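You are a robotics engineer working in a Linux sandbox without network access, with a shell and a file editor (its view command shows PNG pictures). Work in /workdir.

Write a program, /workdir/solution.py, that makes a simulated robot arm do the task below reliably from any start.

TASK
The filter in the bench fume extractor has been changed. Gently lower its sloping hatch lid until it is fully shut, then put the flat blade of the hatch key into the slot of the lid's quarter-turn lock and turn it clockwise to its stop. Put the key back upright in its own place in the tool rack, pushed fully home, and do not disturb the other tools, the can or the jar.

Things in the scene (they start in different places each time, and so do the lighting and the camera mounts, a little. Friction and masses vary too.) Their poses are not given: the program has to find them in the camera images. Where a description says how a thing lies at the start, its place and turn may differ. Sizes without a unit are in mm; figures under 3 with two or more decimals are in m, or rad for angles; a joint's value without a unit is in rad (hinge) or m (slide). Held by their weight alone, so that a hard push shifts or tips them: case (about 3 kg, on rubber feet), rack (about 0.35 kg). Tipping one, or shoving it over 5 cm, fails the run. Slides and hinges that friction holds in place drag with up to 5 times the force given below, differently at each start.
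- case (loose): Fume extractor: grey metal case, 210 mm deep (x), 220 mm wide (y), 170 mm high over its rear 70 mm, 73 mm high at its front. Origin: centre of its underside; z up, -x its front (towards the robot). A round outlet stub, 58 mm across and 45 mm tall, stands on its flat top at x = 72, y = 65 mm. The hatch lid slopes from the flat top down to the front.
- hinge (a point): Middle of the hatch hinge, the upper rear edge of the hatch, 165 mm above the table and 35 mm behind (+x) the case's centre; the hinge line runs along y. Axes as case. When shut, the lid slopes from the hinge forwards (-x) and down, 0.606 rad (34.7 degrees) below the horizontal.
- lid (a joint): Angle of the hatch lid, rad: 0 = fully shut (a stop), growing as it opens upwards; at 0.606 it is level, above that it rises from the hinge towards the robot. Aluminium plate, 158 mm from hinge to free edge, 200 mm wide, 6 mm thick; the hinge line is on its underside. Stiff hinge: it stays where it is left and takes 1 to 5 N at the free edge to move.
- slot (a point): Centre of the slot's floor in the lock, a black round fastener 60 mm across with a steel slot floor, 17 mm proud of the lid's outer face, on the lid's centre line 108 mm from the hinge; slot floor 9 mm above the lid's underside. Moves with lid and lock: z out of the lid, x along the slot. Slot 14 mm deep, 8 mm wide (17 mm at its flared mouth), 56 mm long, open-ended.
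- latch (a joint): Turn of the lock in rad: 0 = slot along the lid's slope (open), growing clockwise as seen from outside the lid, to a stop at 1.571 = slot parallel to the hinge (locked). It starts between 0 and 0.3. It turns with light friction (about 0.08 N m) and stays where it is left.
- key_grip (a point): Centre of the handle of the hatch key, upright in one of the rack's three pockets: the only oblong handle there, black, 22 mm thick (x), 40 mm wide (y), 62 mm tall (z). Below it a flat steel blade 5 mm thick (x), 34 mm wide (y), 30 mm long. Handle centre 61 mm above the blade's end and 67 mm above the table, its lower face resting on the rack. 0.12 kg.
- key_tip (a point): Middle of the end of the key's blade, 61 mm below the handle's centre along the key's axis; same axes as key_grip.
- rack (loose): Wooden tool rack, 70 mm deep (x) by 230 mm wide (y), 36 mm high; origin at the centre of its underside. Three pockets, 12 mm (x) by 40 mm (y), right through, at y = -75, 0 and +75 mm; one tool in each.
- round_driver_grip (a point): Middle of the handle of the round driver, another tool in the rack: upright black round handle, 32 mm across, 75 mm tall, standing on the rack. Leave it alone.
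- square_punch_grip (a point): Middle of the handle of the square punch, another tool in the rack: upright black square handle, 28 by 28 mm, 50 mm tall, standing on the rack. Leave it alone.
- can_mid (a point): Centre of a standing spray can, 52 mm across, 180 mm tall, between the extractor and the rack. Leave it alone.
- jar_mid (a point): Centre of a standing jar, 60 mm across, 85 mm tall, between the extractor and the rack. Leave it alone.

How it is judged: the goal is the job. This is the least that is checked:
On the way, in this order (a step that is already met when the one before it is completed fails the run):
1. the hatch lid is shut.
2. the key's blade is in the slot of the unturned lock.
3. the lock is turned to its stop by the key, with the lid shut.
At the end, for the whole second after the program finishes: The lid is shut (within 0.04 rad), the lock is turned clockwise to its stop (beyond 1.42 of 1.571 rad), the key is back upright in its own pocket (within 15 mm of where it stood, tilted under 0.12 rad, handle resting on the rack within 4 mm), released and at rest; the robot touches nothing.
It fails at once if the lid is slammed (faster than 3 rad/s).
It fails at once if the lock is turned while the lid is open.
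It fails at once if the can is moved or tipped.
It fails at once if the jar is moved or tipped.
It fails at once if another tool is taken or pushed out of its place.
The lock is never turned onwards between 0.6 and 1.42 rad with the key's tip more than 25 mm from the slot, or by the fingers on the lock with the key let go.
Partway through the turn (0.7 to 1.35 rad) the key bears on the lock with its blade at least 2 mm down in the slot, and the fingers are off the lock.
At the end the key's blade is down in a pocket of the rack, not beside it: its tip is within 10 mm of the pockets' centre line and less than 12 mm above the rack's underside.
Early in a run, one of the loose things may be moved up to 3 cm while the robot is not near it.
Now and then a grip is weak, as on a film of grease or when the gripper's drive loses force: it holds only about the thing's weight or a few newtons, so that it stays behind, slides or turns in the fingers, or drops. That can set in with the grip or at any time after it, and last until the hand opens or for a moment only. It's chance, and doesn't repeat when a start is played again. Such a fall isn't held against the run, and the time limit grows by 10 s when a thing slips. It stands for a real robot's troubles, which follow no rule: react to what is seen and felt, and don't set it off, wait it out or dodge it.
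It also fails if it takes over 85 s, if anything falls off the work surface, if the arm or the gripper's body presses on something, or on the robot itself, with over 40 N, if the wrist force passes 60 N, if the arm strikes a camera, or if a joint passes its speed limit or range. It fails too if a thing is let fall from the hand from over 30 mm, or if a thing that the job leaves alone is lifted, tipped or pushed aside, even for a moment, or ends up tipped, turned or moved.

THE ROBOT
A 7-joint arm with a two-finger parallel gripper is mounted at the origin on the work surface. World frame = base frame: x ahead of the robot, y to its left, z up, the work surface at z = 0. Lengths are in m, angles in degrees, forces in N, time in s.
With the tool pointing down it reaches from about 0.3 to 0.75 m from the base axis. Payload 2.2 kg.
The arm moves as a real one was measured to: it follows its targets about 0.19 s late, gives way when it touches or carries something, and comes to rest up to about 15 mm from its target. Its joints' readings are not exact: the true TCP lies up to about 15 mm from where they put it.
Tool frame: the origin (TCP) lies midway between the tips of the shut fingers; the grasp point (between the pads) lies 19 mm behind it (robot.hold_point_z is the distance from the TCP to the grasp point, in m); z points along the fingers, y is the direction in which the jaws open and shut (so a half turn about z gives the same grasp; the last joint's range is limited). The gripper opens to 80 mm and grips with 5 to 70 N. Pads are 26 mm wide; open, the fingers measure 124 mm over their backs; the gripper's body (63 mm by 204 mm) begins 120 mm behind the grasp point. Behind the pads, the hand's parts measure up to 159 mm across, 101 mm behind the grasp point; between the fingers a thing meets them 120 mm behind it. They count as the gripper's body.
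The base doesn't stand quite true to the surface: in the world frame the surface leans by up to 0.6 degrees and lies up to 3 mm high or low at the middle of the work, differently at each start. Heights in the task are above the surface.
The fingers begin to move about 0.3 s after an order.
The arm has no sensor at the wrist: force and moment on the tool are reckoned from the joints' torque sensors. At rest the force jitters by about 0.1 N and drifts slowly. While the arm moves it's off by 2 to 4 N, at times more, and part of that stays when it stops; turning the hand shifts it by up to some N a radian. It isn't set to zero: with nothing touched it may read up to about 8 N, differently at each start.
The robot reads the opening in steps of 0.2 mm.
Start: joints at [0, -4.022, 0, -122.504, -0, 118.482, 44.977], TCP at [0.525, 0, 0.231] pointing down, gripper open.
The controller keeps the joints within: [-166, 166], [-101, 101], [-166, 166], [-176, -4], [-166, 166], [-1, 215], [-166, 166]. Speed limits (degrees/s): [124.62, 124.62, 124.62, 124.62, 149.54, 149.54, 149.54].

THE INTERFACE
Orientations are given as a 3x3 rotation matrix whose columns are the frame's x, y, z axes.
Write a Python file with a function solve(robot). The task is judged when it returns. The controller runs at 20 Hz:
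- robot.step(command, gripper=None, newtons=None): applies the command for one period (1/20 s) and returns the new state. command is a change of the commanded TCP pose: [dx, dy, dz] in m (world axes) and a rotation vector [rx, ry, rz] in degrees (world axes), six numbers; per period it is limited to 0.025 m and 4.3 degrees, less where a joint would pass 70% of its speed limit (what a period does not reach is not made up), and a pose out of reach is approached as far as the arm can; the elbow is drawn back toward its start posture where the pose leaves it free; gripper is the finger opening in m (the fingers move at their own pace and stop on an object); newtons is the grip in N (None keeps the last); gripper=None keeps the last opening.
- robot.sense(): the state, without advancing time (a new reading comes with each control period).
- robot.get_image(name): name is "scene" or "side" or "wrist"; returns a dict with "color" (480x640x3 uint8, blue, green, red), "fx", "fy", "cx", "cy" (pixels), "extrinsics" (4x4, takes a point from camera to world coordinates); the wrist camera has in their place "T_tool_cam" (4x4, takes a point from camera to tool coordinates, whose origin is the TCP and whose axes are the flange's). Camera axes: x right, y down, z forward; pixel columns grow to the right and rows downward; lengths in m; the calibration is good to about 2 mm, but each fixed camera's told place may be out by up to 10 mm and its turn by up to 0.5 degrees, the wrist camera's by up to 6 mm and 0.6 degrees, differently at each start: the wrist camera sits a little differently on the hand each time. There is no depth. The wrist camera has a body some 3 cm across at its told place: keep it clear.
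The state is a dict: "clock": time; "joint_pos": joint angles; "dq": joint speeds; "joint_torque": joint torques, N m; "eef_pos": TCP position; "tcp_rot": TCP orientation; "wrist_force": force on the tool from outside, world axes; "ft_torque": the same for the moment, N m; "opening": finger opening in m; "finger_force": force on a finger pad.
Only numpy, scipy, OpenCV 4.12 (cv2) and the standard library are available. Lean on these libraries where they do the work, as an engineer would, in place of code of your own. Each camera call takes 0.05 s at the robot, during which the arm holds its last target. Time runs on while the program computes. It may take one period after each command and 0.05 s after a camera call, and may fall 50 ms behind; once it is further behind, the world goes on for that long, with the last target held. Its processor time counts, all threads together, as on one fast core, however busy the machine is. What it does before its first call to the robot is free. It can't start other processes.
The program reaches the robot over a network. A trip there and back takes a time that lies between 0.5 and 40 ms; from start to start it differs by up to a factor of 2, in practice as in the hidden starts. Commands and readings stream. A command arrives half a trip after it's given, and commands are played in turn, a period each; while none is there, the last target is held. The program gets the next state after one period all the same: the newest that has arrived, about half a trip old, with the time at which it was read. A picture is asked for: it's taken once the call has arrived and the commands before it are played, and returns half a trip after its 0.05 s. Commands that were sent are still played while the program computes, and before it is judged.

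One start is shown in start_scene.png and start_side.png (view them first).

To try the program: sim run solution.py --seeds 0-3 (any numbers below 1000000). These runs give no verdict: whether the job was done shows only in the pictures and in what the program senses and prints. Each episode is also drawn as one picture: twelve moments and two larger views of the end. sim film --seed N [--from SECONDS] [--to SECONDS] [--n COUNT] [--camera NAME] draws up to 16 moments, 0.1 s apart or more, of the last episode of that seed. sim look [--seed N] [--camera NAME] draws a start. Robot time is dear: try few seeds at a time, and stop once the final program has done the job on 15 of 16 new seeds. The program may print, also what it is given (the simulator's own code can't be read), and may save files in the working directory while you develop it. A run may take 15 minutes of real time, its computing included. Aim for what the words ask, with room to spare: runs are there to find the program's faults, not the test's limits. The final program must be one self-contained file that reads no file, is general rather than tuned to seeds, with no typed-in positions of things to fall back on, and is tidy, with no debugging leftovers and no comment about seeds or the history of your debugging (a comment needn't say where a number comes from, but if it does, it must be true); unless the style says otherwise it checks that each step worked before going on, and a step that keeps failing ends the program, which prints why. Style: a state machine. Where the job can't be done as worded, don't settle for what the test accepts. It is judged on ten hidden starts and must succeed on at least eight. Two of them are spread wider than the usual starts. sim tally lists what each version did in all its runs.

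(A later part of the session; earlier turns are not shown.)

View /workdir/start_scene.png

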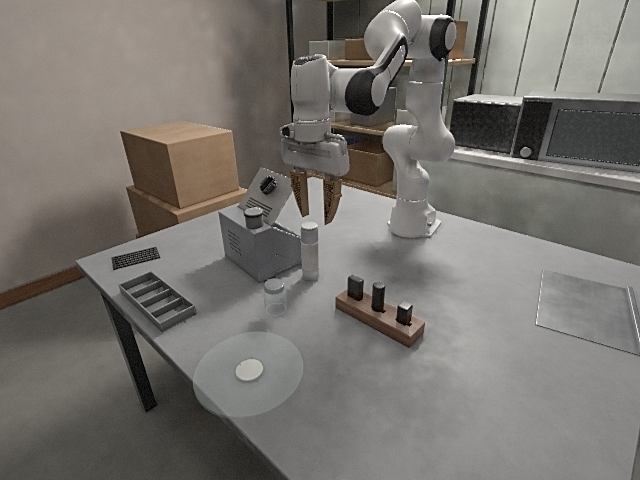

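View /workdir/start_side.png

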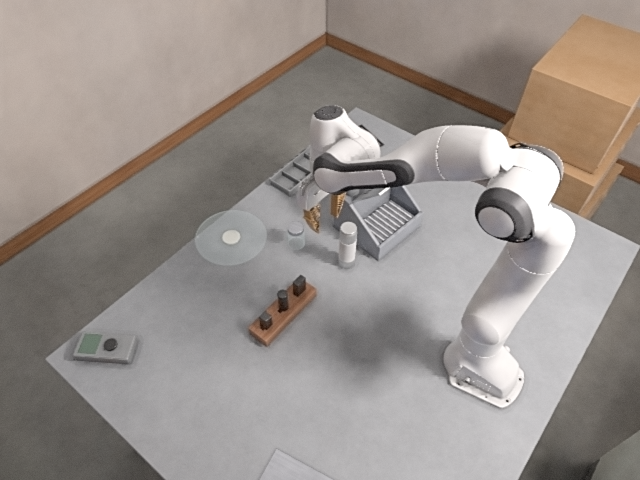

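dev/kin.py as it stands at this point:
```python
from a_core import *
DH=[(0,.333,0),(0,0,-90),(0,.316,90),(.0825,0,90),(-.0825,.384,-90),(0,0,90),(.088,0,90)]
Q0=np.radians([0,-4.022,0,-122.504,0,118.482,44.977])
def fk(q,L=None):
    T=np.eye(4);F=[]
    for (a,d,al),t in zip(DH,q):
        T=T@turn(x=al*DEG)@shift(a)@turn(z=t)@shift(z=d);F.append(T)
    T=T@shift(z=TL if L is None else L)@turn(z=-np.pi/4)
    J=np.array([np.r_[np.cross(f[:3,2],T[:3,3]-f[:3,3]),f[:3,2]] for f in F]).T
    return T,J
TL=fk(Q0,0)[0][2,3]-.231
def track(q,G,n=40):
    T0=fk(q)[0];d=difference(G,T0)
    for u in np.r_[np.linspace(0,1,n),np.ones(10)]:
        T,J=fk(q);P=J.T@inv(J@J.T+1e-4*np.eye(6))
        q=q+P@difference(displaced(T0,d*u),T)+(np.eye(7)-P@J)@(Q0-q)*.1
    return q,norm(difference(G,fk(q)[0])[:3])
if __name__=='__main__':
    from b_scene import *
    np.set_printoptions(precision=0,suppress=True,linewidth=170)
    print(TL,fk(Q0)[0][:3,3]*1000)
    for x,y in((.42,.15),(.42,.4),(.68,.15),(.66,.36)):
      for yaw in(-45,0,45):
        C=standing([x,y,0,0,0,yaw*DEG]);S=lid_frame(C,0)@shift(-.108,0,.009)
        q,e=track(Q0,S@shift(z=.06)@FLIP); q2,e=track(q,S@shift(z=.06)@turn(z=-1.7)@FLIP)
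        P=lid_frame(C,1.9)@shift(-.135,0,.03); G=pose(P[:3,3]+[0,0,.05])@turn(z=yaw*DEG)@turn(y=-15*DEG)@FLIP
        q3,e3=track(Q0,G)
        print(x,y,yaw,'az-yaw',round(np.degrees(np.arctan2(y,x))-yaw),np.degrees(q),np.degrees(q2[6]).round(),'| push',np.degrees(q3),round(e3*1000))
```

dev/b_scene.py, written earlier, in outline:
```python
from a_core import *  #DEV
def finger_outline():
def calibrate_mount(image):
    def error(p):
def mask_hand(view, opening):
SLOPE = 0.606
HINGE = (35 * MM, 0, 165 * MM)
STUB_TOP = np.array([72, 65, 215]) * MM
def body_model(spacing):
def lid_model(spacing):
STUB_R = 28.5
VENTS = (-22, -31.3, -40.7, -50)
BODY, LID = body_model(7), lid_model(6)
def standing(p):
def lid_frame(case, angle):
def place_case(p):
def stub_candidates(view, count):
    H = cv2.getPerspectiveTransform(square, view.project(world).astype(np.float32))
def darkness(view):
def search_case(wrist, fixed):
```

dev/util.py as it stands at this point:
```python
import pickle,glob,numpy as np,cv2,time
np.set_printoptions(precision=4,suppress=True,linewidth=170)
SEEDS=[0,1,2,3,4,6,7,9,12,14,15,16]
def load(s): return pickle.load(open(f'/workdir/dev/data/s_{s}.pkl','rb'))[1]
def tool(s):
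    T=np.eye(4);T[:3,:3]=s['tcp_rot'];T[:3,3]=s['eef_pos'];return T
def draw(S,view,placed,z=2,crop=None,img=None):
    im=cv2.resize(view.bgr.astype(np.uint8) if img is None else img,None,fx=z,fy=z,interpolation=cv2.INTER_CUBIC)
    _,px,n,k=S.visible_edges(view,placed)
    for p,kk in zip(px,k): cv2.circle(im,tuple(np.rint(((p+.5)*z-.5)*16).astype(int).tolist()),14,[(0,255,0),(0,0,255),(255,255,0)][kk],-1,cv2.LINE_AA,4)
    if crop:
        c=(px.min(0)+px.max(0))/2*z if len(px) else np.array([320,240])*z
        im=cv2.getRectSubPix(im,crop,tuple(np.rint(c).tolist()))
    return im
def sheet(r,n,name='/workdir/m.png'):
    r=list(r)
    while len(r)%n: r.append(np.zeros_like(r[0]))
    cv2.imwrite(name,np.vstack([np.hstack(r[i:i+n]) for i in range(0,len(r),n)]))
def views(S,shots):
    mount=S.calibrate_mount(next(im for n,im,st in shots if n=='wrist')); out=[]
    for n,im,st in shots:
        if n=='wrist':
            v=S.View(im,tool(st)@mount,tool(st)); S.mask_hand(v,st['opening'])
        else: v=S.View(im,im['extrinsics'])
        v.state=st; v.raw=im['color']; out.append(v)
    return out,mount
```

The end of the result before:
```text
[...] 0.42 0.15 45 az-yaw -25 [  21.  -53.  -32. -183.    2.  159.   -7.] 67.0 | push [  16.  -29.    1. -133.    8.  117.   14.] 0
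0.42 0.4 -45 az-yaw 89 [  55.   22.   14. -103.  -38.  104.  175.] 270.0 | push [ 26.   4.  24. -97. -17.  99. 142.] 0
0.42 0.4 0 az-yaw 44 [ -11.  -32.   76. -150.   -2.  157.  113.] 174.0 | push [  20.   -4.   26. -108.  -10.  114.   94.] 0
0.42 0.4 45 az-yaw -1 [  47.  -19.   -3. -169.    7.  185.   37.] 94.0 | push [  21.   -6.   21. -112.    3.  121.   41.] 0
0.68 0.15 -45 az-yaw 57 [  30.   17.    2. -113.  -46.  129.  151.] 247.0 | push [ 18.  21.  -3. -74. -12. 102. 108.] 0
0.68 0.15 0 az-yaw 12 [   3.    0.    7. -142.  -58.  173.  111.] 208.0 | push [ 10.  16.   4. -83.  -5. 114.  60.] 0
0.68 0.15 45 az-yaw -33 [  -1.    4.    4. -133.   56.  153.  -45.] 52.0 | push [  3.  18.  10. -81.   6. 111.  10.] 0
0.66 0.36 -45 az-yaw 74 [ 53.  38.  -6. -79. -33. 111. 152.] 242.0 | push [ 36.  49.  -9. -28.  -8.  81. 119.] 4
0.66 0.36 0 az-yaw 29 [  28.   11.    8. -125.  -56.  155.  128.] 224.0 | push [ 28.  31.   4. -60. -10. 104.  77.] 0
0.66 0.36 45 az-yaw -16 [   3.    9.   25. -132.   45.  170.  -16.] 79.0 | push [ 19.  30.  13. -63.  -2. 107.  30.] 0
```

```bash
cd /workdir/dev; cat > t3.py <<'E'
from kin import *
from b_scene import *
np.set_printoptions(precision=0,suppress=True,linewidth=170)
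for x,y,yaw in((.43,-.19,-34),(.433,-.234,22),(.456,-.378,-37),(.45,.15,18),(.45,.15,0),(.48,.15,18),(.547,.163,-35),(.65,-.147,38),(.6,.3,32),(.55,.2,13)):
    C=standing([x,y,0,0,0,yaw*DEG]);S=lid_frame(C,0)@shift(-.108,0,.009)
    print(x,y,yaw,'az-yaw',round(np.degrees(np.arctan2(y,x))-yaw))
    for h in(.055,.10,.15):
        q,e=track(Q0,S@shift(z=h)@FLIP);q2,e=track(q,S@shift(z=h)@turn(z=-1.7)@FLIP); print('   ',h,np.degrees(q),np.degrees(q2))
E
python3 t3.py
```

```text
0.43 -0.19 -34 az-yaw 10
    0.055 [ -27.  -47.   16. -187.   -1.  173.   68.] [ -31.  -47.   38. -184.   44.  170.  138.]
    0.1 [ -20.  -68.   11. -188.   -4.  154.   69.] [ -28.  -70.   34. -187.   33.  151.  146.]
    0.15 [ -15.  -85.    9. -186.   -5.  134.   70.] [ -26.  -88.   29. -186.   25.  132.  149.]
0.433 -0.234 22 az-yaw -50
    0.055 [   7.  -37.  -65. -158.    1.  149.  -33.] [ -19.  -21.  -35. -156.   37.  142.   39.]
    0.1 [  -2.  -42.  -59. -156.   -1.  140.  -32.] [ -25.  -27.  -34. -155.   28.  136.   44.]
    0.15 [  -8.  -47.  -55. -153.   -4.  131.  -30.] [ -30.  -33.  -33. -152.   22.  128.   48.]
0.456 -0.378 -37 az-yaw -3
    0.055 [ -31.  -16.  -12. -167.   -5.  186.   43.] [ -32.  -15.    2. -163.   47.  184.  101.]
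    0.1 [ -34.  -28.  -10. -170.   -9.  176.   46.] [ -45.  -28.   12. -168.   35.  174.  112.]
    0.15 [ -34.  -42.  -10. -171.  -11.  164.   47.] [ -49.  -42.   13. -171.   28.  162.  118.]
0.45 0.15 18 az-yaw 0
    0.055 [  18.  -46.    2. -187.    2.  176.   45.] [  15.  -44.   23. -184.   50.  173.  113.]
    0.1 [  18.  -68.    3. -189.    4.  156.   44.] [  11.  -69.   25. -187.   39.  151.  122.]
    0.15 [  18.  -88.    3. -188.    4.  135.   44.] [   7.  -90.   23. -187.   33.  130.  124.]
0.45 0.15 0 az-yaw 18
    0.055 [  10.  -46.   32. -183.    6.  170.   79.] [   2.  -49.   54. -180.   48.  165.  150.]
    0.1 [  19.  -61.   27. -184.    6.  154.   79.] [   9.  -67.   48. -182.   40.  148.  156.]
    0.15 [  24.  -75.   25. -182.    6.  137.   79.] [  12.  -83.   43. -180.   34.  131.  158.]
0.48 0.15 18 az-yaw -1
    0.055 [  18.  -36.   -1. -182.    2.  181.   43.] [  16.  -34.   18. -178.   53.  179.  106.]
    0.1 [  17.  -55.    1. -185.    3.  165.   42.] [   8.  -55.   24. -182.   44.  160.  115.]
    0.15 [  16.  -74.    2. -185.    4.  146.   41.] [   4.  -75.   22. -183.   36.  141.  119.]
0.547 0.163 -35 az-yaw 52
    0.055 [   9.   -5.   29. -141.  -48.  137.  154.] [  10.   -5.   28. -141.  -49.  137.  252.]
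    0.1 [  -1.  -13.   42. -142.  -37.  135.  147.] [ -37.  -46.   79. -143.   18.  141.  205.]
    0.15 [  -8.  -23.   51. -141.  -22.  132.  136.] [ -36.  -64.   75. -140.   36.  126.  191.]
0.65 -0.147 38 az-yaw -51
    0.055 [ -22.    9.   -8. -125.   51.  135.  -60.] [ -20.    9.  -11. -125.   52.  135.   37.]
    0.1 [ -19.    4.  -15. -125.   47.  131.  -58.] [ -19.    4.  -15. -125.   47.  131.   39.]
    0.15 [ -16.   -0.  -22. -125.   43.  126.  -56.] [ -18.   -0.  -19. -125.   43.  126.   42.]
0.6 0.3 32 az-yaw -5
    0.055 [  27.   -2.    6. -148.   53.  180.   -7.] [  17.   -2.   16. -148.   55.  180.   89.]
    0.1 [  34.  -13.   -6. -155.   23.  177.   18.] [  12.  -13.   19. -153.   44.  174.   99.]
    0.15 [  28.  -24.   -3. -158.   14.  169.   25.] [   8.  -24.   21. -156.   41.  165.  103.]
0.55 0.2 13 az-yaw 7
    0.055 [   0.  -18.   25. -167.    1.  185.   57.] [  -5.  -18.   41. -164.   48.  183.  119.]
    0.1 [  10.  -30.   16. -170.    3.  175.   56.] [  -2.  -33.   38. -168.   44.  171.  124.]
    0.15 [  14.  -44.   13. -172.    4.  163.   55.] [  -0.  -48.   35. -170.   41.  158.  128.]
```

```bash
cd /workdir/dev; cat > t3.py <<'E'
from kin import *
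from b_scene import *
np.set_printoptions(precision=0,suppress=True,linewidth=200)
for x,y,yaw in((.43,-.19,-34),(.43,-.19,-10),(.43,-.19,-24),(.45,.15,18),(.45,.15,0),(.45,.15,35),(.40,.15,10),(.5,.15,10),(.55,.2,13)):
    C=standing([x,y,0,0,0,yaw*DEG]);S=lid_frame(C,0)@shift(-.108,0,.009)
    print(x,y,yaw,'az-yaw',round(np.degrees(np.arctan2(y,x))-yaw))
    for b in(0,15,25,35):
        H=shift(z=.073)@turn(y=b*DEG)@shift(z=-.019)@FLIP
        q,e=track(Q0,S@shift(z=.05)@H);o=[q[3]];q7=[]
        for a in (0,.4,.8,1.2,1.7):
            q,e=track(q,S@turn(z=-a)@H,10);o.append(q[3]);q7.append(q[6])
        qq,e=track(q,S@shift(z=.05)@turn(z=-a)@H,10);o.append(qq[3])
        print('   ',b,np.degrees(o),np.degrees(q7),np.degrees(q))
E
python3 t3.py
```

```text
0.43 -0.19 -34 az-yaw 10
    0 [-188. -187. -186. -186. -185. -184. -187.] [ 66.  82.  99. 116. 137.] [ -32.  -47.   38. -184.   45.  171.  137.]
    15 [-175. -174. -176. -179. -183. -186. -191.] [ 65.  74.  83.  92. 104.] [  -9.  -44.   -0. -186.   58.  181.  104.]
    25 [-166. -165. -168. -173. -179. -184. -191.] [63. 68. 73. 78. 82.] [  -3.  -48.  -21. -184.   64.  178.   82.]
    35 [-157. -156. -160. -166. -173. -180. -188.] [60. 63. 65. 66. 60.] [ -15.  -44.  -24. -180.   75.  158.   60.]
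0.43 -0.19 -10 az-yaw -14
    0 [-187. -185. -185. -185. -185. -183. -185.] [19. 36. 52. 69. 89.] [ -23.  -45.   -3. -183.   40.  170.   89.]
    15 [-174. -173. -172. -172. -173. -176. -178.] [28. 37. 46. 56. 68.] [ -23.  -41.  -21. -176.   44.  154.   68.]
    25 [-165. -165. -163. -163. -165. -170. -172.] [32. 37. 43. 49. 57.] [ -24.  -33.  -29. -170.   47.  141.   57.]
    35 [-156. -156. -153. -153. -156. -162. -164.] [33. 36. 39. 43. 48.] [ -24.  -23.  -34. -162.   50.  127.   48.]
0.43 -0.19 -24 az-yaw 0
    0 [-190. -188. -188. -188. -187. -185. -189.] [ 46.  62.  79.  95. 116.] [ -26.  -46.   20. -185.   46.  173.  116.]
    15 [-176. -175. -176. -178. -180. -184. -188.] [49. 58. 67. 76. 88.] [ -16.  -47.  -11. -184.   52.  170.   88.]
    25 [-166. -166. -167. -170. -174. -180. -184.] [50. 55. 60. 65. 70.] [ -18.  -44.  -22. -180.   57.  158.   70.]
    35 [-157. -156. -158. -161. -166. -174. -179.] [49. 52. 54. 56. 57.] [ -22.  -37.  -29. -174.   60.  144.   57.]
0.45 0.15 18 az-yaw 0
    0 [-189. -187. -187. -187. -186. -184. -187.] [ 45.  63.  79.  94. 112.] [  16.  -44.   23. -184.   51.  174.  112.]
    15 [-175. -174. -175. -176. -179. -181. -186.] [42. 51. 60. 68. 77.] [  20.  -44.    0. -181.   68.  165.   77.]
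    25 [-166. -165. -166. -168. -172. -177. -182.] [42. 47. 52. 57. 61.] [  10.  -40.   -5. -177.   72.  149.   61.]
    35 [-156. -156. -157. -160. -165. -173. -177.] [42. 45. 47. 49. 51.] [   3.  -32.  -11. -173.   70.  135.   51.]
0.45 0.15 0 az-yaw 18
    0 [-184. -183. -182. -182. -181. -180. -181.] [ 79.  95. 112. 128. 149.] [   2.  -49.   54. -180.   49.  166.  149.]
    15 [-172. -172. -174. -178. -181. -183. -189.] [ 70.  80.  90. 101. 115.] [  37.  -37.   10. -183.   67.  189.  115.]
    25 [-163. -163. -168. -173. -178. -178. -191.] [66. 71. 77. 81. 69.] [  16.  -42.   20. -178.  107.  166.   69.]
    35 [-155. -154. -160. -167. -174. -180. -190.] [63. 65. 67. 66. 57.] [  11.  -42.    8. -180.  104.  153.   57.]
0.45 0.15 35 az-yaw -17
    0 [-185. -184. -184. -183. -182. -181. -183.] [11. 30. 46. 61. 79.] [  18.  -42.   -3. -181.   47.  167.   79.]
    15 [-172. -172. -170. -169. -170. -172. -174.] [16. 25. 34. 43. 56.] [   7.  -35.   -8. -172.   56.  145.   56.]
    25 [-164. -164. -161. -160. -161. -165. -167.] [20. 26. 32. 39. 48.] [   2.  -26.  -12. -165.   56.  131.   48.]
    35 [-155. -155. -151. -150. -152. -158. -160.] [23. 27. 31. 35. 42.] [  -3.  -16.  -14. -158.   55.  118.   42.]
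0.4 0.15 10 az-yaw 11
    0 [-194. -194. -194. -194. -193. -193. -193.] [ 69.  88. 107. 126. 149.] [  22.  -69.   39. -193.   39.  155.  149.]
    15 [-180. -181. -183. -186. -190. -197. -200.] [ 58.  69.  81.  95. 122.] [  24.  -74.   16. -197.   47.  159.  122.]
    25 [-171. -172. -175. -179. -185. -195. -200.] [55. 61. 68. 77. 96.] [  18.  -70.    1. -195.   57.  155.   96.]
    35 [-163. -163. -166. -172. -179. -190. -195.] [53. 56. 59. 63. 70.] [   8.  -59.   -9. -190.   67.  144.   70.]
0.5 0.15 10 az-yaw 7
    0 [-181. -178. -178. -177. -176. -174. -178.] [ 56.  71.  86. 100. 118.] [   4.  -30.   34. -174.   54.  180.  118.]
    15 [-168. -166. -168. -169. -171. -169. -179.] [53. 61. 68. 73. 66.] [  17.  -29.   10. -169.   92.  171.   66.]
    25 [-158. -157. -159. -162. -166. -169. -177.] [51. 55. 59. 60. 57.] [  10.  -29.    4. -169.   91.  156.   57.]
    35 [-149. -147. -150. -155. -160. -168. -174.] [51. 52. 53. 53. 50.] [   5.  -25.   -4. -168.   86.  142.   50.]
0.55 0.2 13 az-yaw 7
    0 [-171. -167. -167. -166. -165. -164. -168.] [ 57.  71.  85. 100. 119.] [  -5.  -18.   41. -164.   48.  183.  119.]
    15 [-158. -156. -157. -158. -159. -157. -166.] [55. 61. 66. 67. 61.] [  14.  -16.   14. -157.   96.  171.   61.]
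    25 [-148. -146. -148. -152. -155. -158. -164.] [53. 56. 58. 58. 54.] [  10.  -16.    8. -158.   95.  157.   54.]
    35 [-138. -136. -139. -144. -150. -157. -162.] [52. 54. 54. 52. 48.] [   7.  -13.    2. -157.   91.  142.   48.]
```

```bash
cd /workdir/dev; cat > x1.py <<'E'
import sys; sys.path.insert(0,'/workdir/dev')
from b_scene import *
np.set_printoptions(precision=1,suppress=True,linewidth=200)
def solve(robot):
    s=robot.sense(); cmd=pose(s['eef_pos']); cmd[:3,:3]=s['tcp_rot']
    def move(G,T,wait=10):
        nonlocal cmd
        T0=cmd.copy(); d=difference(G,T0); n=int(T*20)
        for i in range(1,n+wait+1):
            u=min(i/n,1); u=u*u*(3-2*u); N=displaced(T0,d*u); e=difference(N,cmd)
            s=robot.step(np.r_[e[:3],e[3:]/DEG],gripper=0.02); cmd=N
            M=pose(s['eef_pos']); M[:3,:3]=s['tcp_rot']; e=difference(M,cmd)
            if i%6==0: print(round(s['clock'],1),s['joint_pos'],e[:3]/MM,e[3:]/DEG,s['wrist_force'],s['ft_torque'].round(2).tolist())
        print()
    yaw=30*DEG
    C=standing([.475*np.cos(yaw+.05),.475*np.sin(yaw+.05),0,0,0,yaw]);S=lid_frame(C,0)@shift(-.108,0,.009)
    move(pose((.4,.23,.3))@turn(z=yaw)@FLIP,1.5,0)
    move(S@shift(z=.10)@FLIP,2,20)
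    move(S@shift(z=.055)@FLIP,1,10)
    move(S@shift(z=.055)@turn(z=-1.7)@FLIP,2.5,20)
E
cd ..; sim run dev/x1.py --seeds 9
```

```text
seed 9: ran (10.81 s)
  peaks (forces smoothed over 0.04 s; joint_speed as a share of its limit): {'wrist_N': 1.47, 'joint_speed': 0.69}
  printed:
    0.3 [   0.    -4.     0.2 -122.4    0.   118.5   45. ] [ 13.  -21.7  -7.1] [-0.  -0.  -2.9] [-2.3 -0.9 -0.7] [-0.15, -0.13, 0.15]
    0.6 [   2.2   -5.7    2.4 -123.1   -0.   117.6   44.7] [ 36.2 -40.2 -15.4] [-0.2 -0.2 -5.7] [-0.9 -0.7 -3.2] [-0.22, -0.33, 0.09]
    0.9 [   6.7  -10.7    5.9 -125.2    0.3  114.8   44.2] [ 39.5 -41.8 -14.2] [-0.7 -0.4 -6.3] [-0.5 -1.9 -1. ] [0.03, -0.12, 0.2]
    1.2 [  12.1  -14.8    9.2 -126.2    1.5  111.9   43.6] [ 31.5 -31.2  -9.7] [-0.7 -0.7 -5.2] [-0.4 -0.8 -1.2] [0.04, -0.1, 0.13]
    1.5 [  16.5  -16.6   10.9 -126.2    2.1  110.4   43.4] [15.8 -9.5 -4.7] [-0.7 -1.  -2.2] [-1.1 -0.1 -1.2] [0.08, -0.07, 0.12]
    
    1.8 [  18.1  -17.1   10.8 -126.2    2.1  110.2   43.3] [14.9  2.6  4.3] [-1.7  0.6 -0.6] [-1.1  0.2 -2.2] [-0.0, -0.29, 0.05]
    2.1 [  19.5  -19.9    9.6 -130.6    2.5  113.4   43.1] [22.7  3.8 12.2] [-3.4  3.9 -0.6] [-0.4 -0.5 -1.1] [-0.04, -0.11, 0.07]
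    2.4 [  21.6  -27.3    8.5 -141.7    3.5  122.9   43.1] [27.6  7.5 15.3] [-4.1  5.2 -0.5] [-0.4  1.  -0.8] [-0.16, 0.11, -0.07]
    2.7 [  24.1  -37.     7.7 -155.4    4.7  134.1   43.1] [27.1  7.8 15.4] [-4.3  5.5 -0.2] [-0.7  1.2  0.6] [-0.26, 0.5, -0.09]
    3.0 [  26.6  -47.2    7.8 -168.8    6.9  144.5   43. ] [21.3  6.9 11.9] [-3.8  5.4  0. ] [-0.2 -0.9 -0.7] [-0.47, 0.53, -0.02]
    3.3 [  19.1  -56.3   22.6 -174.2   30.9  144.1   29.9] [10.5 19.5 19.2] [-2.   7.1  0.7] [-2.5 -0.8 -1.8] [-0.51, 0.52, 0.15]
    3.6 [   1.5  -69.4   42.8 -174.3   58.2  129.9   12.8] [ 5.4 13.3 15. ] [-1.8  7.2  0.3] [-2.9  1.3  0.2] [-0.49, 0.98, -0.02]
    3.9 [  -3.6  -76.3   47.4 -174.8   62.9  125.6    9.9] [14.6 -0.6 21.4] [-3.   4.3 -1.3] [-1.2 -0.4 -1.1] [-0.5, 0.75, 0.05]
    4.2 [  -3.6  -76.5   47.4 -174.9   63.1  125.6    9.8] [14.8 -0.9 21.7] [-2.9  4.2 -1.3] [-1.5  2.  -1.2] [-0.48, 0.77, -0.17]
    4.5 [  -3.6  -76.5   47.4 -174.9   63.1  125.6    9.8] [14.8 -0.9 21.7] [-2.9  4.2 -1.3] [-1.6  2.  -0.9] [-0.48, 0.78, -0.18]
    
    4.8 [  -3.6  -76.5   47.7 -174.9   63.6  125.6    9.6] [ 9.8 -2.5 29. ] [-2.7  4.2 -1.2] [-2.5  1.5 -0.4] [-0.49, 0.79, -0.13]
    5.1 [  -3.7  -75.5   50.6 -175.2   67.3  126.7    8.3] [ 0.2 -2.  34.1] [-2.5  4.2 -0.6] [-1.  -0.1  0.8] [-0.48, 0.95, 0.05]
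    5.4 [  -4.9  -71.5   54.5 -175.2   72.2  130.7    5.6] [ 1.4 -5.5 28.8] [-2.7  4.  -0.7] [-0.6  0.1 -1. ] [-0.52, 0.8, -0.03]
    5.7 [  -6.3  -68.3   56.3 -174.4   74.5  132.7    3.8] [ 5.  -3.7 20. ] [-2.7  4.6 -0.7] [-1.   0.1 -1.6] [-0.51, 0.72, 0.02]
    6.0 [  -6.5  -67.7   56.3 -174.2   74.6  132.9    3.7] [ 5.2 -2.  19.2] [-2.6  4.8 -0.6] [-2.7  0.1 -1.2] [-0.51, 0.74, 0.04]
    
    6.3 [  -6.5  -67.7   56.3 -174.2   74.9  132.9    3.7] [ 5.5 -1.6 19.4] [-4.1  3.8  2.5] [-2.6 -1.3 -1.4] [-0.52, 0.72, 0.19]
    6.6 [  -7.1  -67.6   56.3 -174.2   75.7  132.9    8. ] [ 7.8 -2.6 19.8] [-6.   2.3  6.8] [-1.8  0.6 -0.1] [-0.5, 0.84, 0.0]
    6.9 [  -7.8  -67.6   56.3 -174.2   77.   132.9   18. ] [10.9 -3.4 20.9] [-6.9  1.   9.5] [-1.4 -0.3 -1.4] [-0.57, 0.7, 0.09]
    7.2 [  -8.8  -67.6   56.3 -174.2   78.9  132.1   31.3] [12.1 -2.  20.4] [-6.6  0.5 11.4] [-2.6 -0.5 -1.6] [-0.61, 0.68, 0.2]
    7.5 [  -9.6  -67.6   56.3 -174.4   81.2  131.1   46.2] [12.3  0.2 19.2] [-5.3  0.4 12.2] [-1.4 -2.3 -0.6] [-0.52, 0.74, 0.24]
    7.8 [ -11.   -69.2   57.2 -174.9   85.1  127.6   60.5] [ 8.2  5.7 15.9] [-2.5  1.1 12.1] [-3.2 -2.6 -2. ] [-0.56, 0.64, 0.38]
    8.1 [ -13.9  -73.4   59.9 -175.    88.5  124.1   73.8] [14.2  3.2 18.8] [-1.2  0.5  9.6] [-3.4 -3.6 -2.6] [-0.66, 0.48, 0.28]
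    8.4 [ -14.   -73.6   60.  -175.1   89.4  124.1   83.4] [15.5  4.  20.3] [1.  1.3 6.5] [-3.  -2.4 -2.8] [-0.61, 0.59, 0.23]
    8.7 [ -13.3  -72.7   59.9 -175.2   89.4  125.9   87.3] [17.3  3.4 20.6] [2.4 1.9 3.4] [-3.6 -1.6 -2.3] [-0.67, 0.58, 0.24]
    9.0 [ -13.1  -72.2   59.8 -175.2   89.4  126.1   87.6] [16.7  3.9 19.7] [2.7 2.2 3.2] [-2.2 -2.3 -3.1] [-0.68, 0.67, 0.13]
    9.3 [ -13.1  -72.2   59.8 -175.2   89.4  126.1   87.6] [16.6  4.  19.6] [2.7 2.2 3.2] [-2.7 -2.6 -2.4] [-0.61, 0.64, 0.17]
seed 9 drawn, picture: /workdir/pics/film_15_9.png
1 run
```

```bash
cd /workdir/dev; cat > c_rack.py <<'E'
from b_scene import *  #DEV


# ---------------------------------------------------------------- the rack and its tools

POCKETS = np.array([-75, 0, 75]) * MM
RACK_TOP = 36 * MM
KEY_LENGTH = 61 * MM          # from the handle's centre to the blade's end
KEY_SEATED = 67 * MM          # height of the handle's centre in the rack


def key_model():
    """In the key's frame: origin at the handle's centre, blade towards -z, thickness along x."""
    part = Part(2.5).prism(centred(22, 40, -31), centred(22, 40, 31))
    return part.prism(centred(5, 34, -61), centred(5, 34, -31))


def rack_model(empty_pocket=None):
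    part = Part(5).prism(centred(70, 230, 0), centred(70, 230, 36), COLOUR)
    if empty_pocket is not None:
        part.spacing = 2
        part.line(centred(12, 40, 36) + (0, empty_pocket / MM, 0), closed=True)
    return part


KEY, RACK = key_model(), rack_model()
DRIVER = Part(3).line(circle(16, 44), closed=True).solid(np.vstack([circle(16, z, n=12) for z in (-31, 44)]))
PUNCH = Part(3).prism(centred(28, 28, -31), centred(28, 28, 19))


def seat(rack, pocket):
    """The frame of a tool that stands in the middle of a pocket."""
    return rack @ shift(0, pocket, KEY_SEATED)


def spot_rack(view):
    """Rough pose of the rack: the wood-coloured patch of its size on the table."""
    b, g, r = cv2.split(view.bgr)
    wood = ((r > 1.22 * g) & (r > 1.35 * b) & (r > 30) & (view.free > 0)).astype(np.uint8)
    count, labels = cv2.connectedComponents(cv2.morphologyEx(wood, cv2.MORPH_CLOSE, np.ones((7, 7))))
    best = None
    for label in 1 + np.argsort(-np.bincount(labels.ravel(), minlength=count)[1:])[:5]:
        pixels = np.argwhere(labels == label)[:, ::-1]
        points = view.on_plane(pixels, 0.8 * RACK_TOP)[:, :2].astype(np.float32)
        centre, size, angle = cv2.minAreaRect(points)
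        misfit = abs(max(size) - 0.235) + 2 * abs(min(size) - 0.075)
        if 0.25 < norm(centre) < 0.9 and misfit < 0.13 and (best is None or misfit < best[0]):
            yaw = (angle + (90 if size[0] > size[1] else 0) + 90) % 180 - 90
            best = misfit, np.r_[centre, 0, 0, 0, yaw * DEG]
    if best is None:
        raise StepFailed("the rack is not in sight")
    return best[1]


def fit_rack(p, views, tools, reaches=(12, 6, 3, 2)):
    """Refine the rack's pose. `tools` names the part in each pocket, None where it is empty."""
    empty = [y for y, tool in zip(POCKETS, tools) if tool is None]
    rack = rack_model(*empty)
    handles = []
    for y, tool in zip(POCKETS, tools):
        if tool is not None:
            handles.append((Part(1), y))
            handles[-1][0].solids = tool.solids

    def place(p):
        T = standing(p)
        return [(rack, T)] + [(handle, seat(T, y)) for handle, y in handles]

    return fit_edges(place, p, [10 * MM] * 3 + [0.5 * DEG] * 2 + [5 * DEG], views, reaches)


def fit_seated(tool, rack, pocket, views):
    """Pose of a tool within the play of its pocket, and how well the views confirm it."""
    def place(q):
        return [(tool, seat(rack, pocket) @ pose(q[:3], (0, 0, q[3])))]

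    q, support = fit_edges(place, np.zeros(4), [2 * MM, 2 * MM, 1 * MM, 2 * DEG], views, (6, 3, 2))
    return place(q)[0][1], support


def identify_tools(view, rack):
    """The order of the three tools whose outlines best match the dark shapes on the rack."""
    around = view.project(apply(rack, np.vstack([centred(100, 260, z) for z in (0, 115)]) * MM))
    region = np.zeros(view.grey.shape, np.uint8)
    cv2.fillConvexPoly(region, cv2.convexHull(around.astype(np.int32)), 1)
    table = np.percentile(view.grey[region > 0], 70)
    black = ((view.grey < 0.75 * table) & (view.warmth < 0.0025 * view.grey)) & (region > 0)
    scores = {}
    for tool, y in itertools.product((KEY, DRIVER, PUNCH), POCKETS):
        scores[tool, y] = fit_seated(tool, rack, y, [view])[1]
    ranked = sorted(((sum(scores[pair] for pair in zip(order, POCKETS)), order)
                     for order in itertools.permutations((KEY, DRIVER, PUNCH))), key=lambda r: -r[0])
    best = ranked[0]
    rival = next(r for r in ranked if r[1].index(KEY) != best[1].index(KEY))
    return list(best[1]), best[0] - rival[0]
E
python3 - <<'E'
s=open('c_rack.py').read()
a=s.index("    around = view"); b=s.index("    scores = {}")
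open('c_rack.py','w').write(s[:a]+s[b:])
E
cat > t4.py <<'E'
from util import *
import c_rack as S
from c_rack import *
r=[]
for s in SEEDS:
    sh=load(s); V,mount=views(S,sh); v=V[3];t=time.time()
    p0=spot_rack(v); p,sup=fit_rack(p0,[v],[PUNCH]*3); o,m=identify_tools(v,standing(p))
    print(s,p0[[0,1,5]],p,round(sup,2),o.index(KEY),round(m,2),round(time.time()-t,2))
    r.append(draw(S,v,[(RACK,standing(p))]+[(t,fit_seated(t,standing(p),y,[v])[0]) for t,y in zip(o,POCKETS)],3,(640,440),v.raw))
sheet(r,3)
E
python3 t4.py
```

View /workdir/m.png

```text
0 [ 0.566   0.1481 -0.1291] [ 0.5647  0.1476  0.0058  0.0009 -0.0001 -0.1286] 1.0 1 0.36 0.18
1 [ 0.5274 -0.2555  0.4962] [ 0.5278 -0.2533  0.0072 -0.0004  0.0019  0.4928] 0.59 0 0.13 0.17
2 [ 0.5394 -0.33   -0.731 ] [ 0.5411 -0.3292  0.0046 -0.0009  0.0005 -0.7319] 0.58 1 0.14 0.2
3 [ 0.4528  0.2466 -0.2877] [ 0.4492  0.2531 -0.0099  0.0004  0.0012 -0.3016] 0.57 0 0.29 0.14
4 [ 0.5946 -0.2833 -0.4275] [ 0.5938 -0.2844  0.0033 -0.0009 -0.0002 -0.4245] 0.61 2 0.15 0.15
6 [ 0.6165 -0.2163  0.2761] [ 0.6159 -0.2159  0.0074  0.0004  0.0001  0.2756] 0.9 1 0.22 0.21
7 [ 0.6312  0.1659 -0.006 ] [ 0.6336  0.1673 -0.0031  0.0007 -0.0041 -0.0003] 0.83 0 0.25 0.19
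9 [0.6009 0.2188 0.525 ] [ 0.6001  0.2178  0.0038  0.0007 -0.0017  0.5197] 0.6 0 0.37 0.14
12 [ 0.5854  0.3088 -0.4251] [ 0.5865  0.3125 -0.0041  0.0005  0.0035 -0.424 ] 0.72 1 0.24 0.14
14 [0.4756 0.3109 0.5367] [ 0.4748  0.3159 -0.0044  0.0001 -0.004   0.5344] 0.81 0 0.27 0.14
15 [ 0.5713 -0.3813 -0.4326] [ 0.5725 -0.3815  0.0046 -0.0013 -0.0013 -0.4325] 0.53 1 0.16 0.16
16 [0.4342 0.3411 0.8107] [ 0.4323  0.3471 -0.006  -0.0001 -0.0007  0.8091] 0.66 2 0.45 0.14
```

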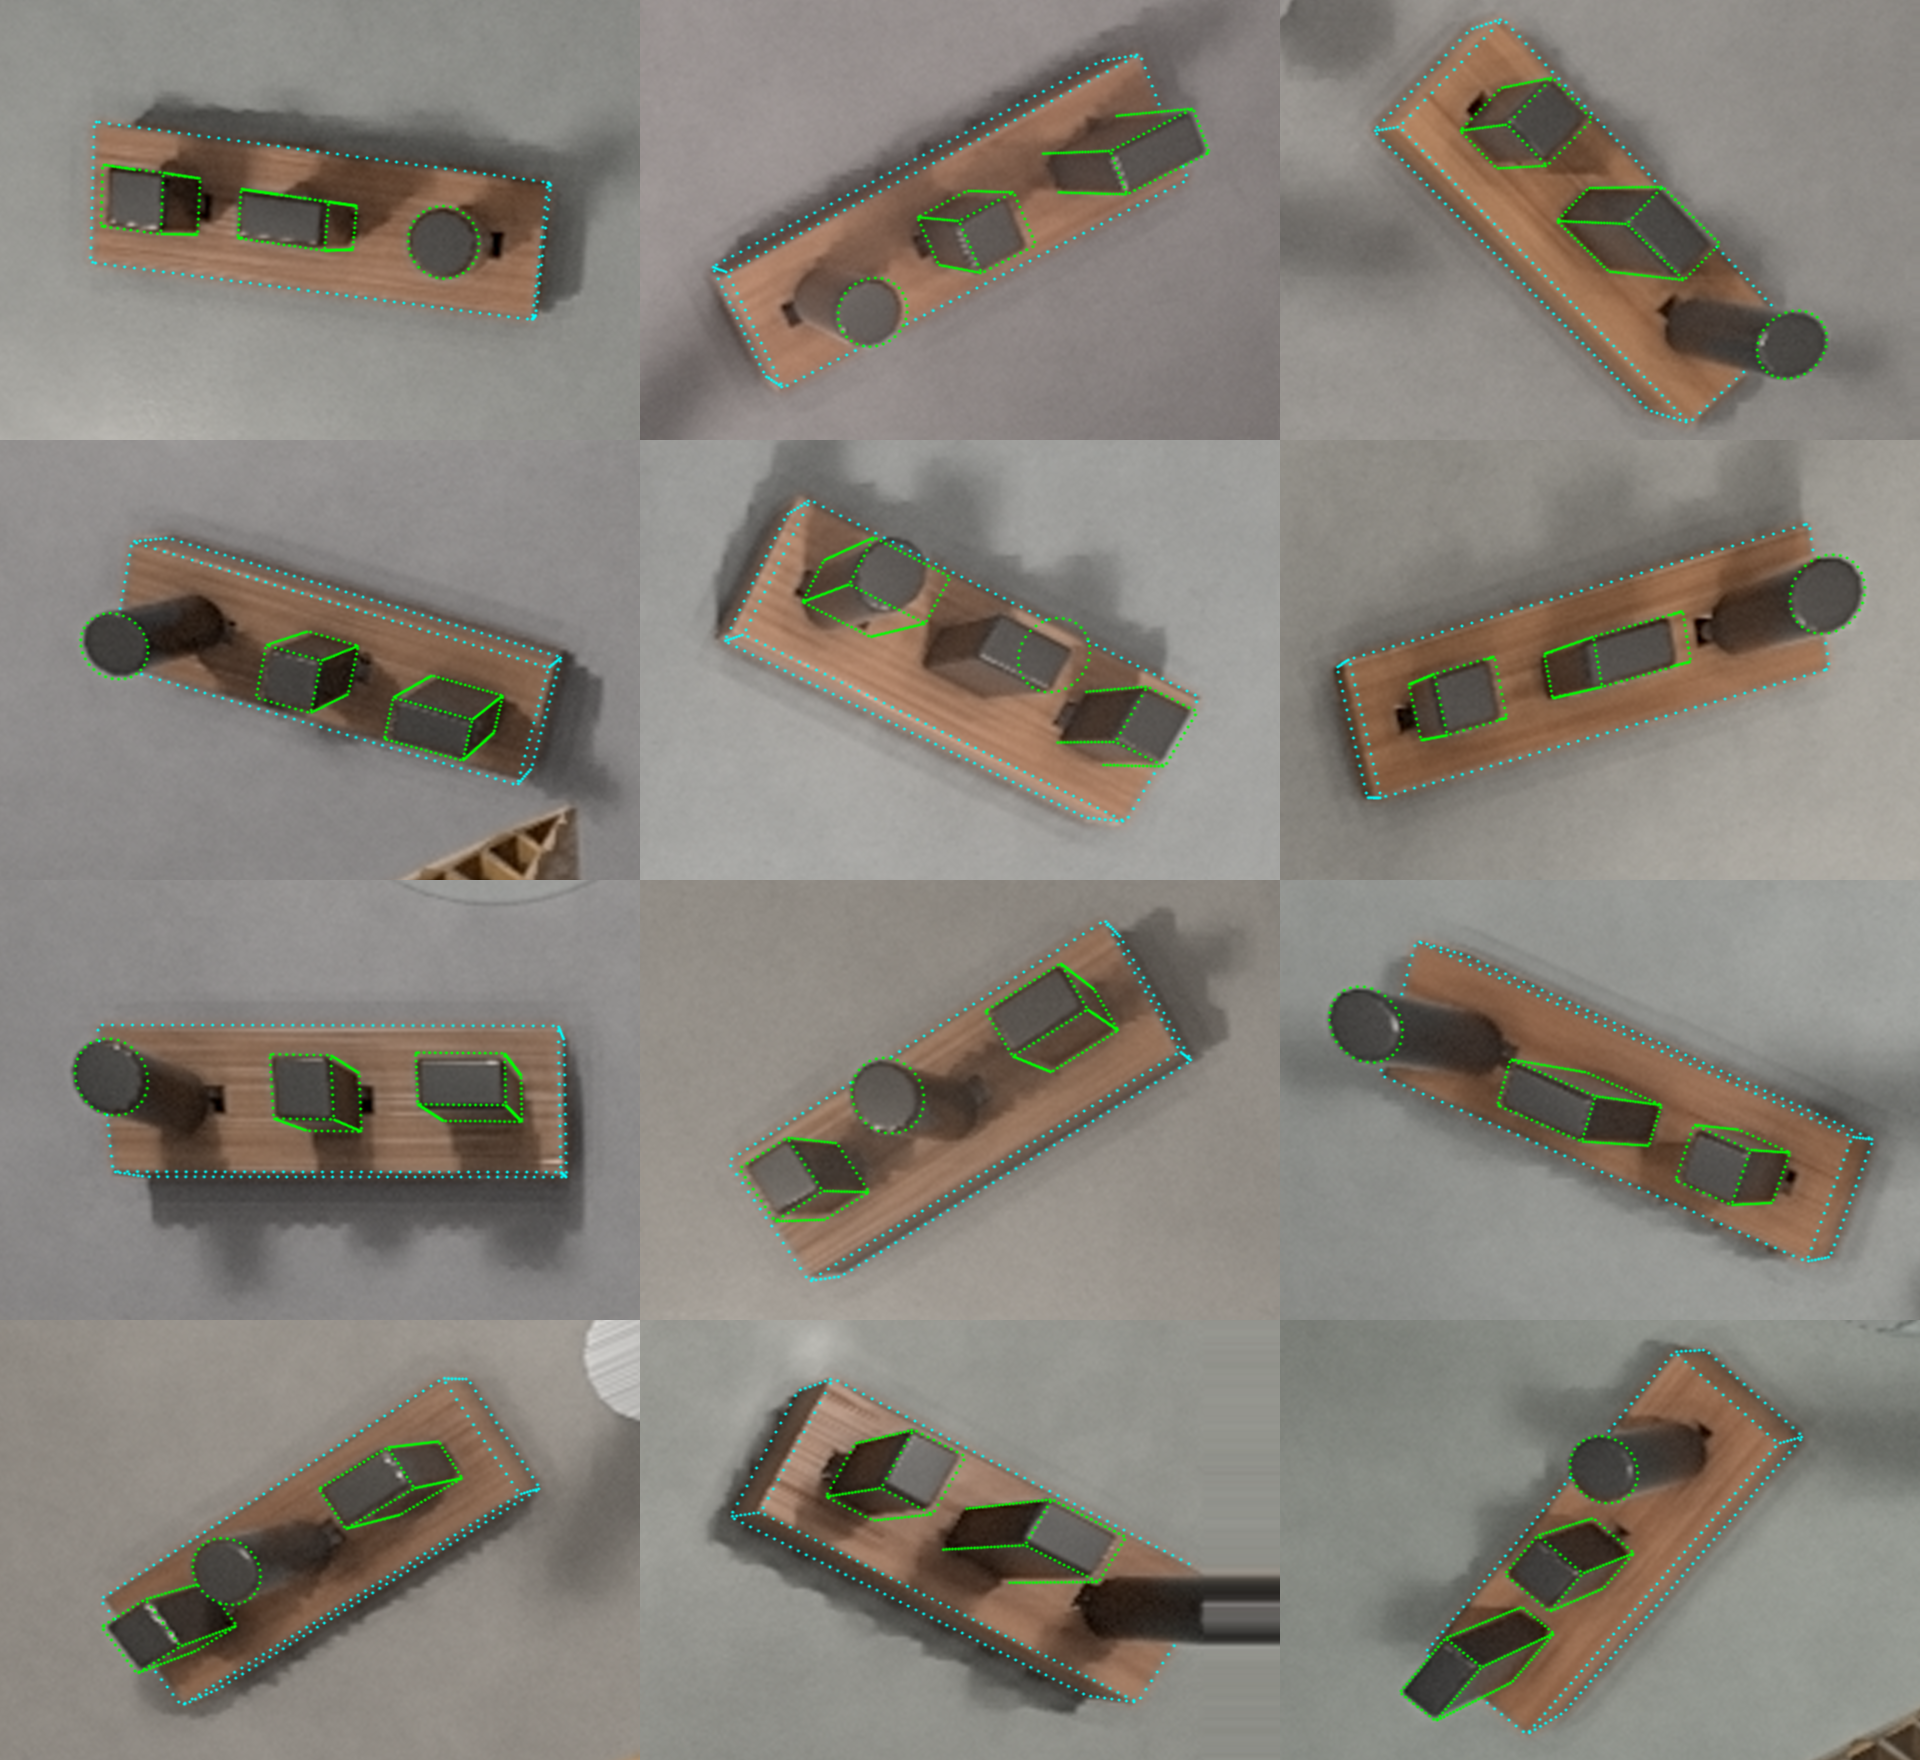

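```bash
cd /workdir/dev; cat > e_arm.py <<'E'
from c_rack import *  #DEV


# ---------------------------------------------------------------- the arm

PERIOD = 0.05
LAG = 4                       # periods by which the arm trails its target
SPEED, SPIN = 0.33, 62 * DEG  # cruising speeds in free space
ALL_AXES = np.eye(6)


def across(axis):
    """Projection on all motions but the translation along an axis."""
    P = np.eye(6)
    P[:3, :3] -= np.outer(axis, axis)
    return P


def progress(duration, ramp=0.35):
    """Shares of a move, one per period, with eased ends; `duration` is its time at full speed."""
    n = max(1, int(np.ceil(duration / PERIOD)))
    rate = np.convolve(np.ones(n), np.hanning(int(ramp / PERIOD) + 2)[1:-1])
    return np.cumsum(rate) / rate.sum()


class Arm:
    """Leads the TCP along wanted poses, trimming out what the arm sags or falls short."""

    def __init__(self, robot):
        self.robot = robot
        self.state = robot.sense()
        self.wanted = [self.tool] * (LAG + 3)
        self.loads = [self.load_now()] * 3
        self.mount = None

    @property
    def tool(self):
        T = pose(self.state["eef_pos"])
        T[:3, :3] = self.state["tcp_rot"]
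        return T

    @property
    def target(self):
        return self.wanted[-1]

    def load_now(self):
        return np.r_[self.state["wrist_force"], self.state["ft_torque"]]

    @property
    def load(self):
        """Force and moment on the tool, lightly smoothed."""
        return np.mean(self.loads[-3:], 0)

    def step(self, T, trim=ALL_AXES, **grip):
        """One period towards T. `trim` projects on the axes along which errors are corrected."""
        error = trim @ difference(self.wanted[-LAG], self.tool)
        travel = difference(T, self.wanted[0])
        speed = (norm(travel[:3]) + 0.15 * norm(travel[3:])) / (len(self.wanted) * PERIOD)
        gain = 0.03 + 0.13 / (1 + (speed / 0.06) ** 2)
        command = difference(T, self.target) + gain * error
        self.state = self.robot.step(np.r_[command[:3], command[3:] / DEG], **grip)
        self.wanted = self.wanted[1:] + [T]
        self.loads = self.loads[-9:] + [self.load_now()]

    def hold(self, seconds, trim=ALL_AXES, **grip):
        for _ in range(max(1, round(seconds / PERIOD))):
            self.step(self.target, trim, **grip)

    def follow(self, path, duration, stop=None, trim=ALL_AXES, **grip):
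        """Run along path(0..1). Returns True if stop() cut the move short."""
        for u in progress(duration):
            self.step(path(u), trim, **grip)
            if stop and stop():
                return True
        return False

    def move(self, *goals, speed=SPEED, spin=SPIN, **options):
        """Run through the goals in straight lines, rounding the corners."""
        starts = (self.target,) + goals[:-1]
        legs = [difference(b, a) for a, b in zip(starts, goals)]
        times = np.array([max(norm(d[:3]) / speed, norm(d[3:]) / spin, 1e-3) for d in legs])
        shares = [progress(t) for t in times]
        begins = np.r_[0, np.cumsum(np.ceil(times / PERIOD))].astype(int)
        stop, T0 = options.pop("stop", None), self.target
        for k in range(begins[-2] + len(shares[-1])):
            T = T0
            for leg, share, begin in zip(legs, shares, begins):
                if k >= begin:
                    T = displaced(T, leg * share[min(k - begin, len(share) - 1)])
            self.step(T, **options)
            if stop and stop():
                return True
        return False

    def settle(self, tolerance=1 * MM, patience=1.5):
        """Wait until the arm is at rest within the tolerance of its target."""
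        for _ in range(round(patience / PERIOD)):
            before = self.tool
            self.step(self.target)
            off, drift = difference(self.target, self.tool), difference(self.tool, before)
            if (norm(off[:3]) + 0.1 * norm(off[3:]) < 1.5 * tolerance
                    and norm(drift[:3]) + 0.2 * norm(drift[3:]) < 0.5 * MM):
                return

    def look(self, name="wrist"):
        image = self.robot.get_image(name)
        self.state = self.robot.sense()
        if name != "wrist":
            return View(image, image["extrinsics"])
        view = View(image, self.tool @ self.mount, self.tool)
        mask_hand(view, self.state["opening"])
        return view
E
cat > rec.py <<'E'
import pickle,time,traceback,numpy as np
class Rec:
    def __init__(s,r): s.r=r; s.log=[]; s.shots=[]; s.hold_point_z=r.hold_point_z; s.tag=''; s.arm=None
    def sense(s): return s.r.sense()
    def step(s,c,**k):
        st=s.r.step(c,**k); s.log.append((s.tag,None if s.arm is None else s.arm.target,st)); return st
    def get_image(s,n):
        im=s.r.get_image(n); st=dict(s.r.sense()); st['tag']=s.tag; s.shots.append((n,im,st)); return im
    def save(s,extra=None): pickle.dump((s.log,s.shots,extra),open(f'/workdir/dev/data/run_{time.time():.3f}.pkl','wb'))
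E
cat > x2.py <<'E'
import sys; sys.path.insert(0,'/workdir/dev')
from e_arm import *
from rec import Rec
np.set_printoptions(precision=4,suppress=True,linewidth=200)
def solve(robot):
    r=Rec(robot)
    try: run(r)
    finally: r.save()
def run(r):
    arm=Arm(r); r.arm=arm
    def say(t,*a): r.tag=t; print(round(arm.state['clock'],1),t,*a)
    arm.mount=calibrate_mount(r.get_image('wrist'))
    arm.move(pose((.525,0,.30))@FLIP,pose((.47,0,.44))@FLIP); arm.settle(10*MM)
    rack=spot_rack(arm.look()); side=-np.sign(rack[1])
    arm.move(pose((.48,.25*side,.45))@FLIP,gripper=0); arm.settle(10*MM)
    case,sup=search_case(arm.look(),[arm.look('scene'),arm.look('side')]); say('case',case,sup)
    C=standing(case)
    arm.move(C@shift(-.13,0,.39)@turn(y=-15*DEG)@FLIP); arm.settle(4*MM)
    case,sup=search_case(arm.look(),[]); say('case2',case,sup)
    C=standing(case); y=-.062*np.sign((C[:3,1]*C[:3,3]).sum())
    def push(a):
        lean=np.interp(a,(0,1.2),(SLOPE,15*DEG)); rel=a-SLOPE+lean
        return lid_frame(C,a)@shift(-.132,y,.006+.013*abs(np.sin(rel)))@turn(y=-rel)@FLIP
    a0=case[6]+.2
    P=push(a0); arm.move(moved(P,(0,0,.385-P[2,3])),P,speed=.25); arm.settle(4*MM)
    say('push'); base=arm.load
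    arm.follow(lambda u:push(a0+(.15-a0)*u),(a0-.15)/.55)
    say('press',arm.load-base)
    n=lid_frame(C,0)[:3,2]
    hit=arm.follow(lambda u:push(.15-.4*u),.4/.2,stop=lambda:(arm.load-base)[:3]@n>13,trim=across(n))
    say('pressed',hit,arm.load-base,apply(inv(lid_frame(C,0)),arm.tool[:3,3]))
    S=lid_frame(C,0)@shift(-.108,0,.009)
    arm.move(push(.3),S@shift(-.04,0,.12)@turn(y=15*DEG)@FLIP); arm.settle(3*MM); arm.look()
    say('lock')
    R=standing(rack); V=R@shift(0,-.06,.25)@turn(z=np.pi/2)@FLIP
    arm.move(moved(arm.target,(0,0,.27-arm.target[2,3])),V,gripper=.08); arm.settle(4*MM)
    v=arm.look(); rack,sup=fit_rack(spot_rack(v),[v],[PUNCH]*3); R=standing(rack); tools,m=identify_tools(v,R); py=POCKETS[tools.index(KEY)]
    say('rack',rack,sup,py,m)
    H=shift(z=.012-.0189)@turn(z=np.pi/2)@FLIP
    K=seat(R,py); arm.move(K@shift(z=.13)@H,K@shift(z=.06)@H); arm.settle(1.5*MM); v=arm.look()
    rack,sup=fit_rack(rack,[v],tools); R=standing(rack); K,s2=fit_seated(KEY,R,py,[v]); say('key',rack,sup,(inv(seat(R,py))@K)[:3,3],s2)
    arm.move(K@H,speed=.1,gripper=.05); arm.settle(); arm.look(); say('grip')
    arm.hold(.9,gripper=0,newtons=60); arm.look(); say('lift',arm.state['opening'],arm.state['finger_force'])
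    arm.move(K@shift(z=.04)@H,speed=.05); arm.move(K@shift(0,-.04,.09)@H);arm.settle(); arm.look(); arm.look('scene'); arm.look('side')
    say('carry')
    G=shift(z=.061)@turn(z=-np.pi/2)@H
    P=S@shift(-.04,0,.06)@G
    arm.move(K@shift(z=.24)@H,moved(P,(0,0,.30-P[2,3])),P); arm.settle(); arm.look(); say('hover',arm.state['joint_pos'])
    arm.move(S@shift(0,0,.03)@G,speed=.1); arm.settle(); arm.look(); say('hover',arm.state['joint_pos'])
    arm.move(S@shift(0,0,.06)@G,S@shift(0,-.04,.06)@turn(z=np.pi/2)@G); arm.settle(); arm.look(); say('hover',arm.state['joint_pos'])
    arm.move(S@shift(.04,0,.06)@turn(z=np.pi*.999)@G); arm.settle(); arm.look(); say('hover',arm.state['joint_pos'])
E
cat > /workdir/dev/go.sh <<'E'
#!/bin/bash
# go.sh program prefix seeds...
cd /workdir; p=$1; t=$2; shift; shift
for s in "$@"; do sim run $p --seeds $s | grep -v '^1 run'; mv dev/data/run_* dev/data/${t}_$s.pkl; done
E
chmod +x go.sh; ./go.sh dev/x2.py a 4
```

```text
seed 4: ran (41.78 s, 0.82 s of it while the program computed)
  peaks (forces smoothed over 0.04 s; joint_speed as a share of its limit): {'wrist_N': 19.33, 'joint_speed': 0.66}
  printed:
    3.3 case [ 0.5681  0.3277  0.0034 -0.0071 -0.0005 -0.1073  1.4636] 0.8195488721804511
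    5.6 case2 [ 0.5813  0.337  -0.0113 -0.0056 -0.0158 -0.0988  1.4427] 0.7455621301775148
    8.3 push
    11.3 press [-1.9363 -1.5234  1.0292 -0.1467  0.6243 -0.0561]
    11.5 pressed True [-10.6123  -4.7919  10.3624  -1.2686   1.4823  -0.8464] [-0.1333 -0.0674  0.031 ]
    13.6 lock
    17.9 rack [ 0.5829 -0.2752  0.0083 -0.0014  0.0004 -0.4231] 0.9758064516129032 0.0 0.09129092413747597
    20.3 key [ 0.5869 -0.2705  0.0094 -0.0051  0.0021 -0.4181] 0.9739130434782609 [ 0.0003 -0.0002 -0.0001] 0.5419847328244275
    22.6 grip
    23.5 lift 0.01992 59.98957961797714
    26.7 carry
    31.5 hover [ -28.0451  -27.5172   78.7182 -146.316    -9.8627  160.4864  113.245 ]
    33.8 hover [ -43.6264  -21.7695   87.2764 -141.2364  -19.8663  161.9943  115.9891]
    37.2 hover [  10.2751  -11.8449   31.6361 -145.4673  -46.5264  152.2754   42.0905]
    40.5 hover [  31.9106   -3.9645   11.4588 -134.525   -49.0985  145.2369  -47.7382]
seed 4 drawn, picture: /workdir/pics/film_16_4.png
```

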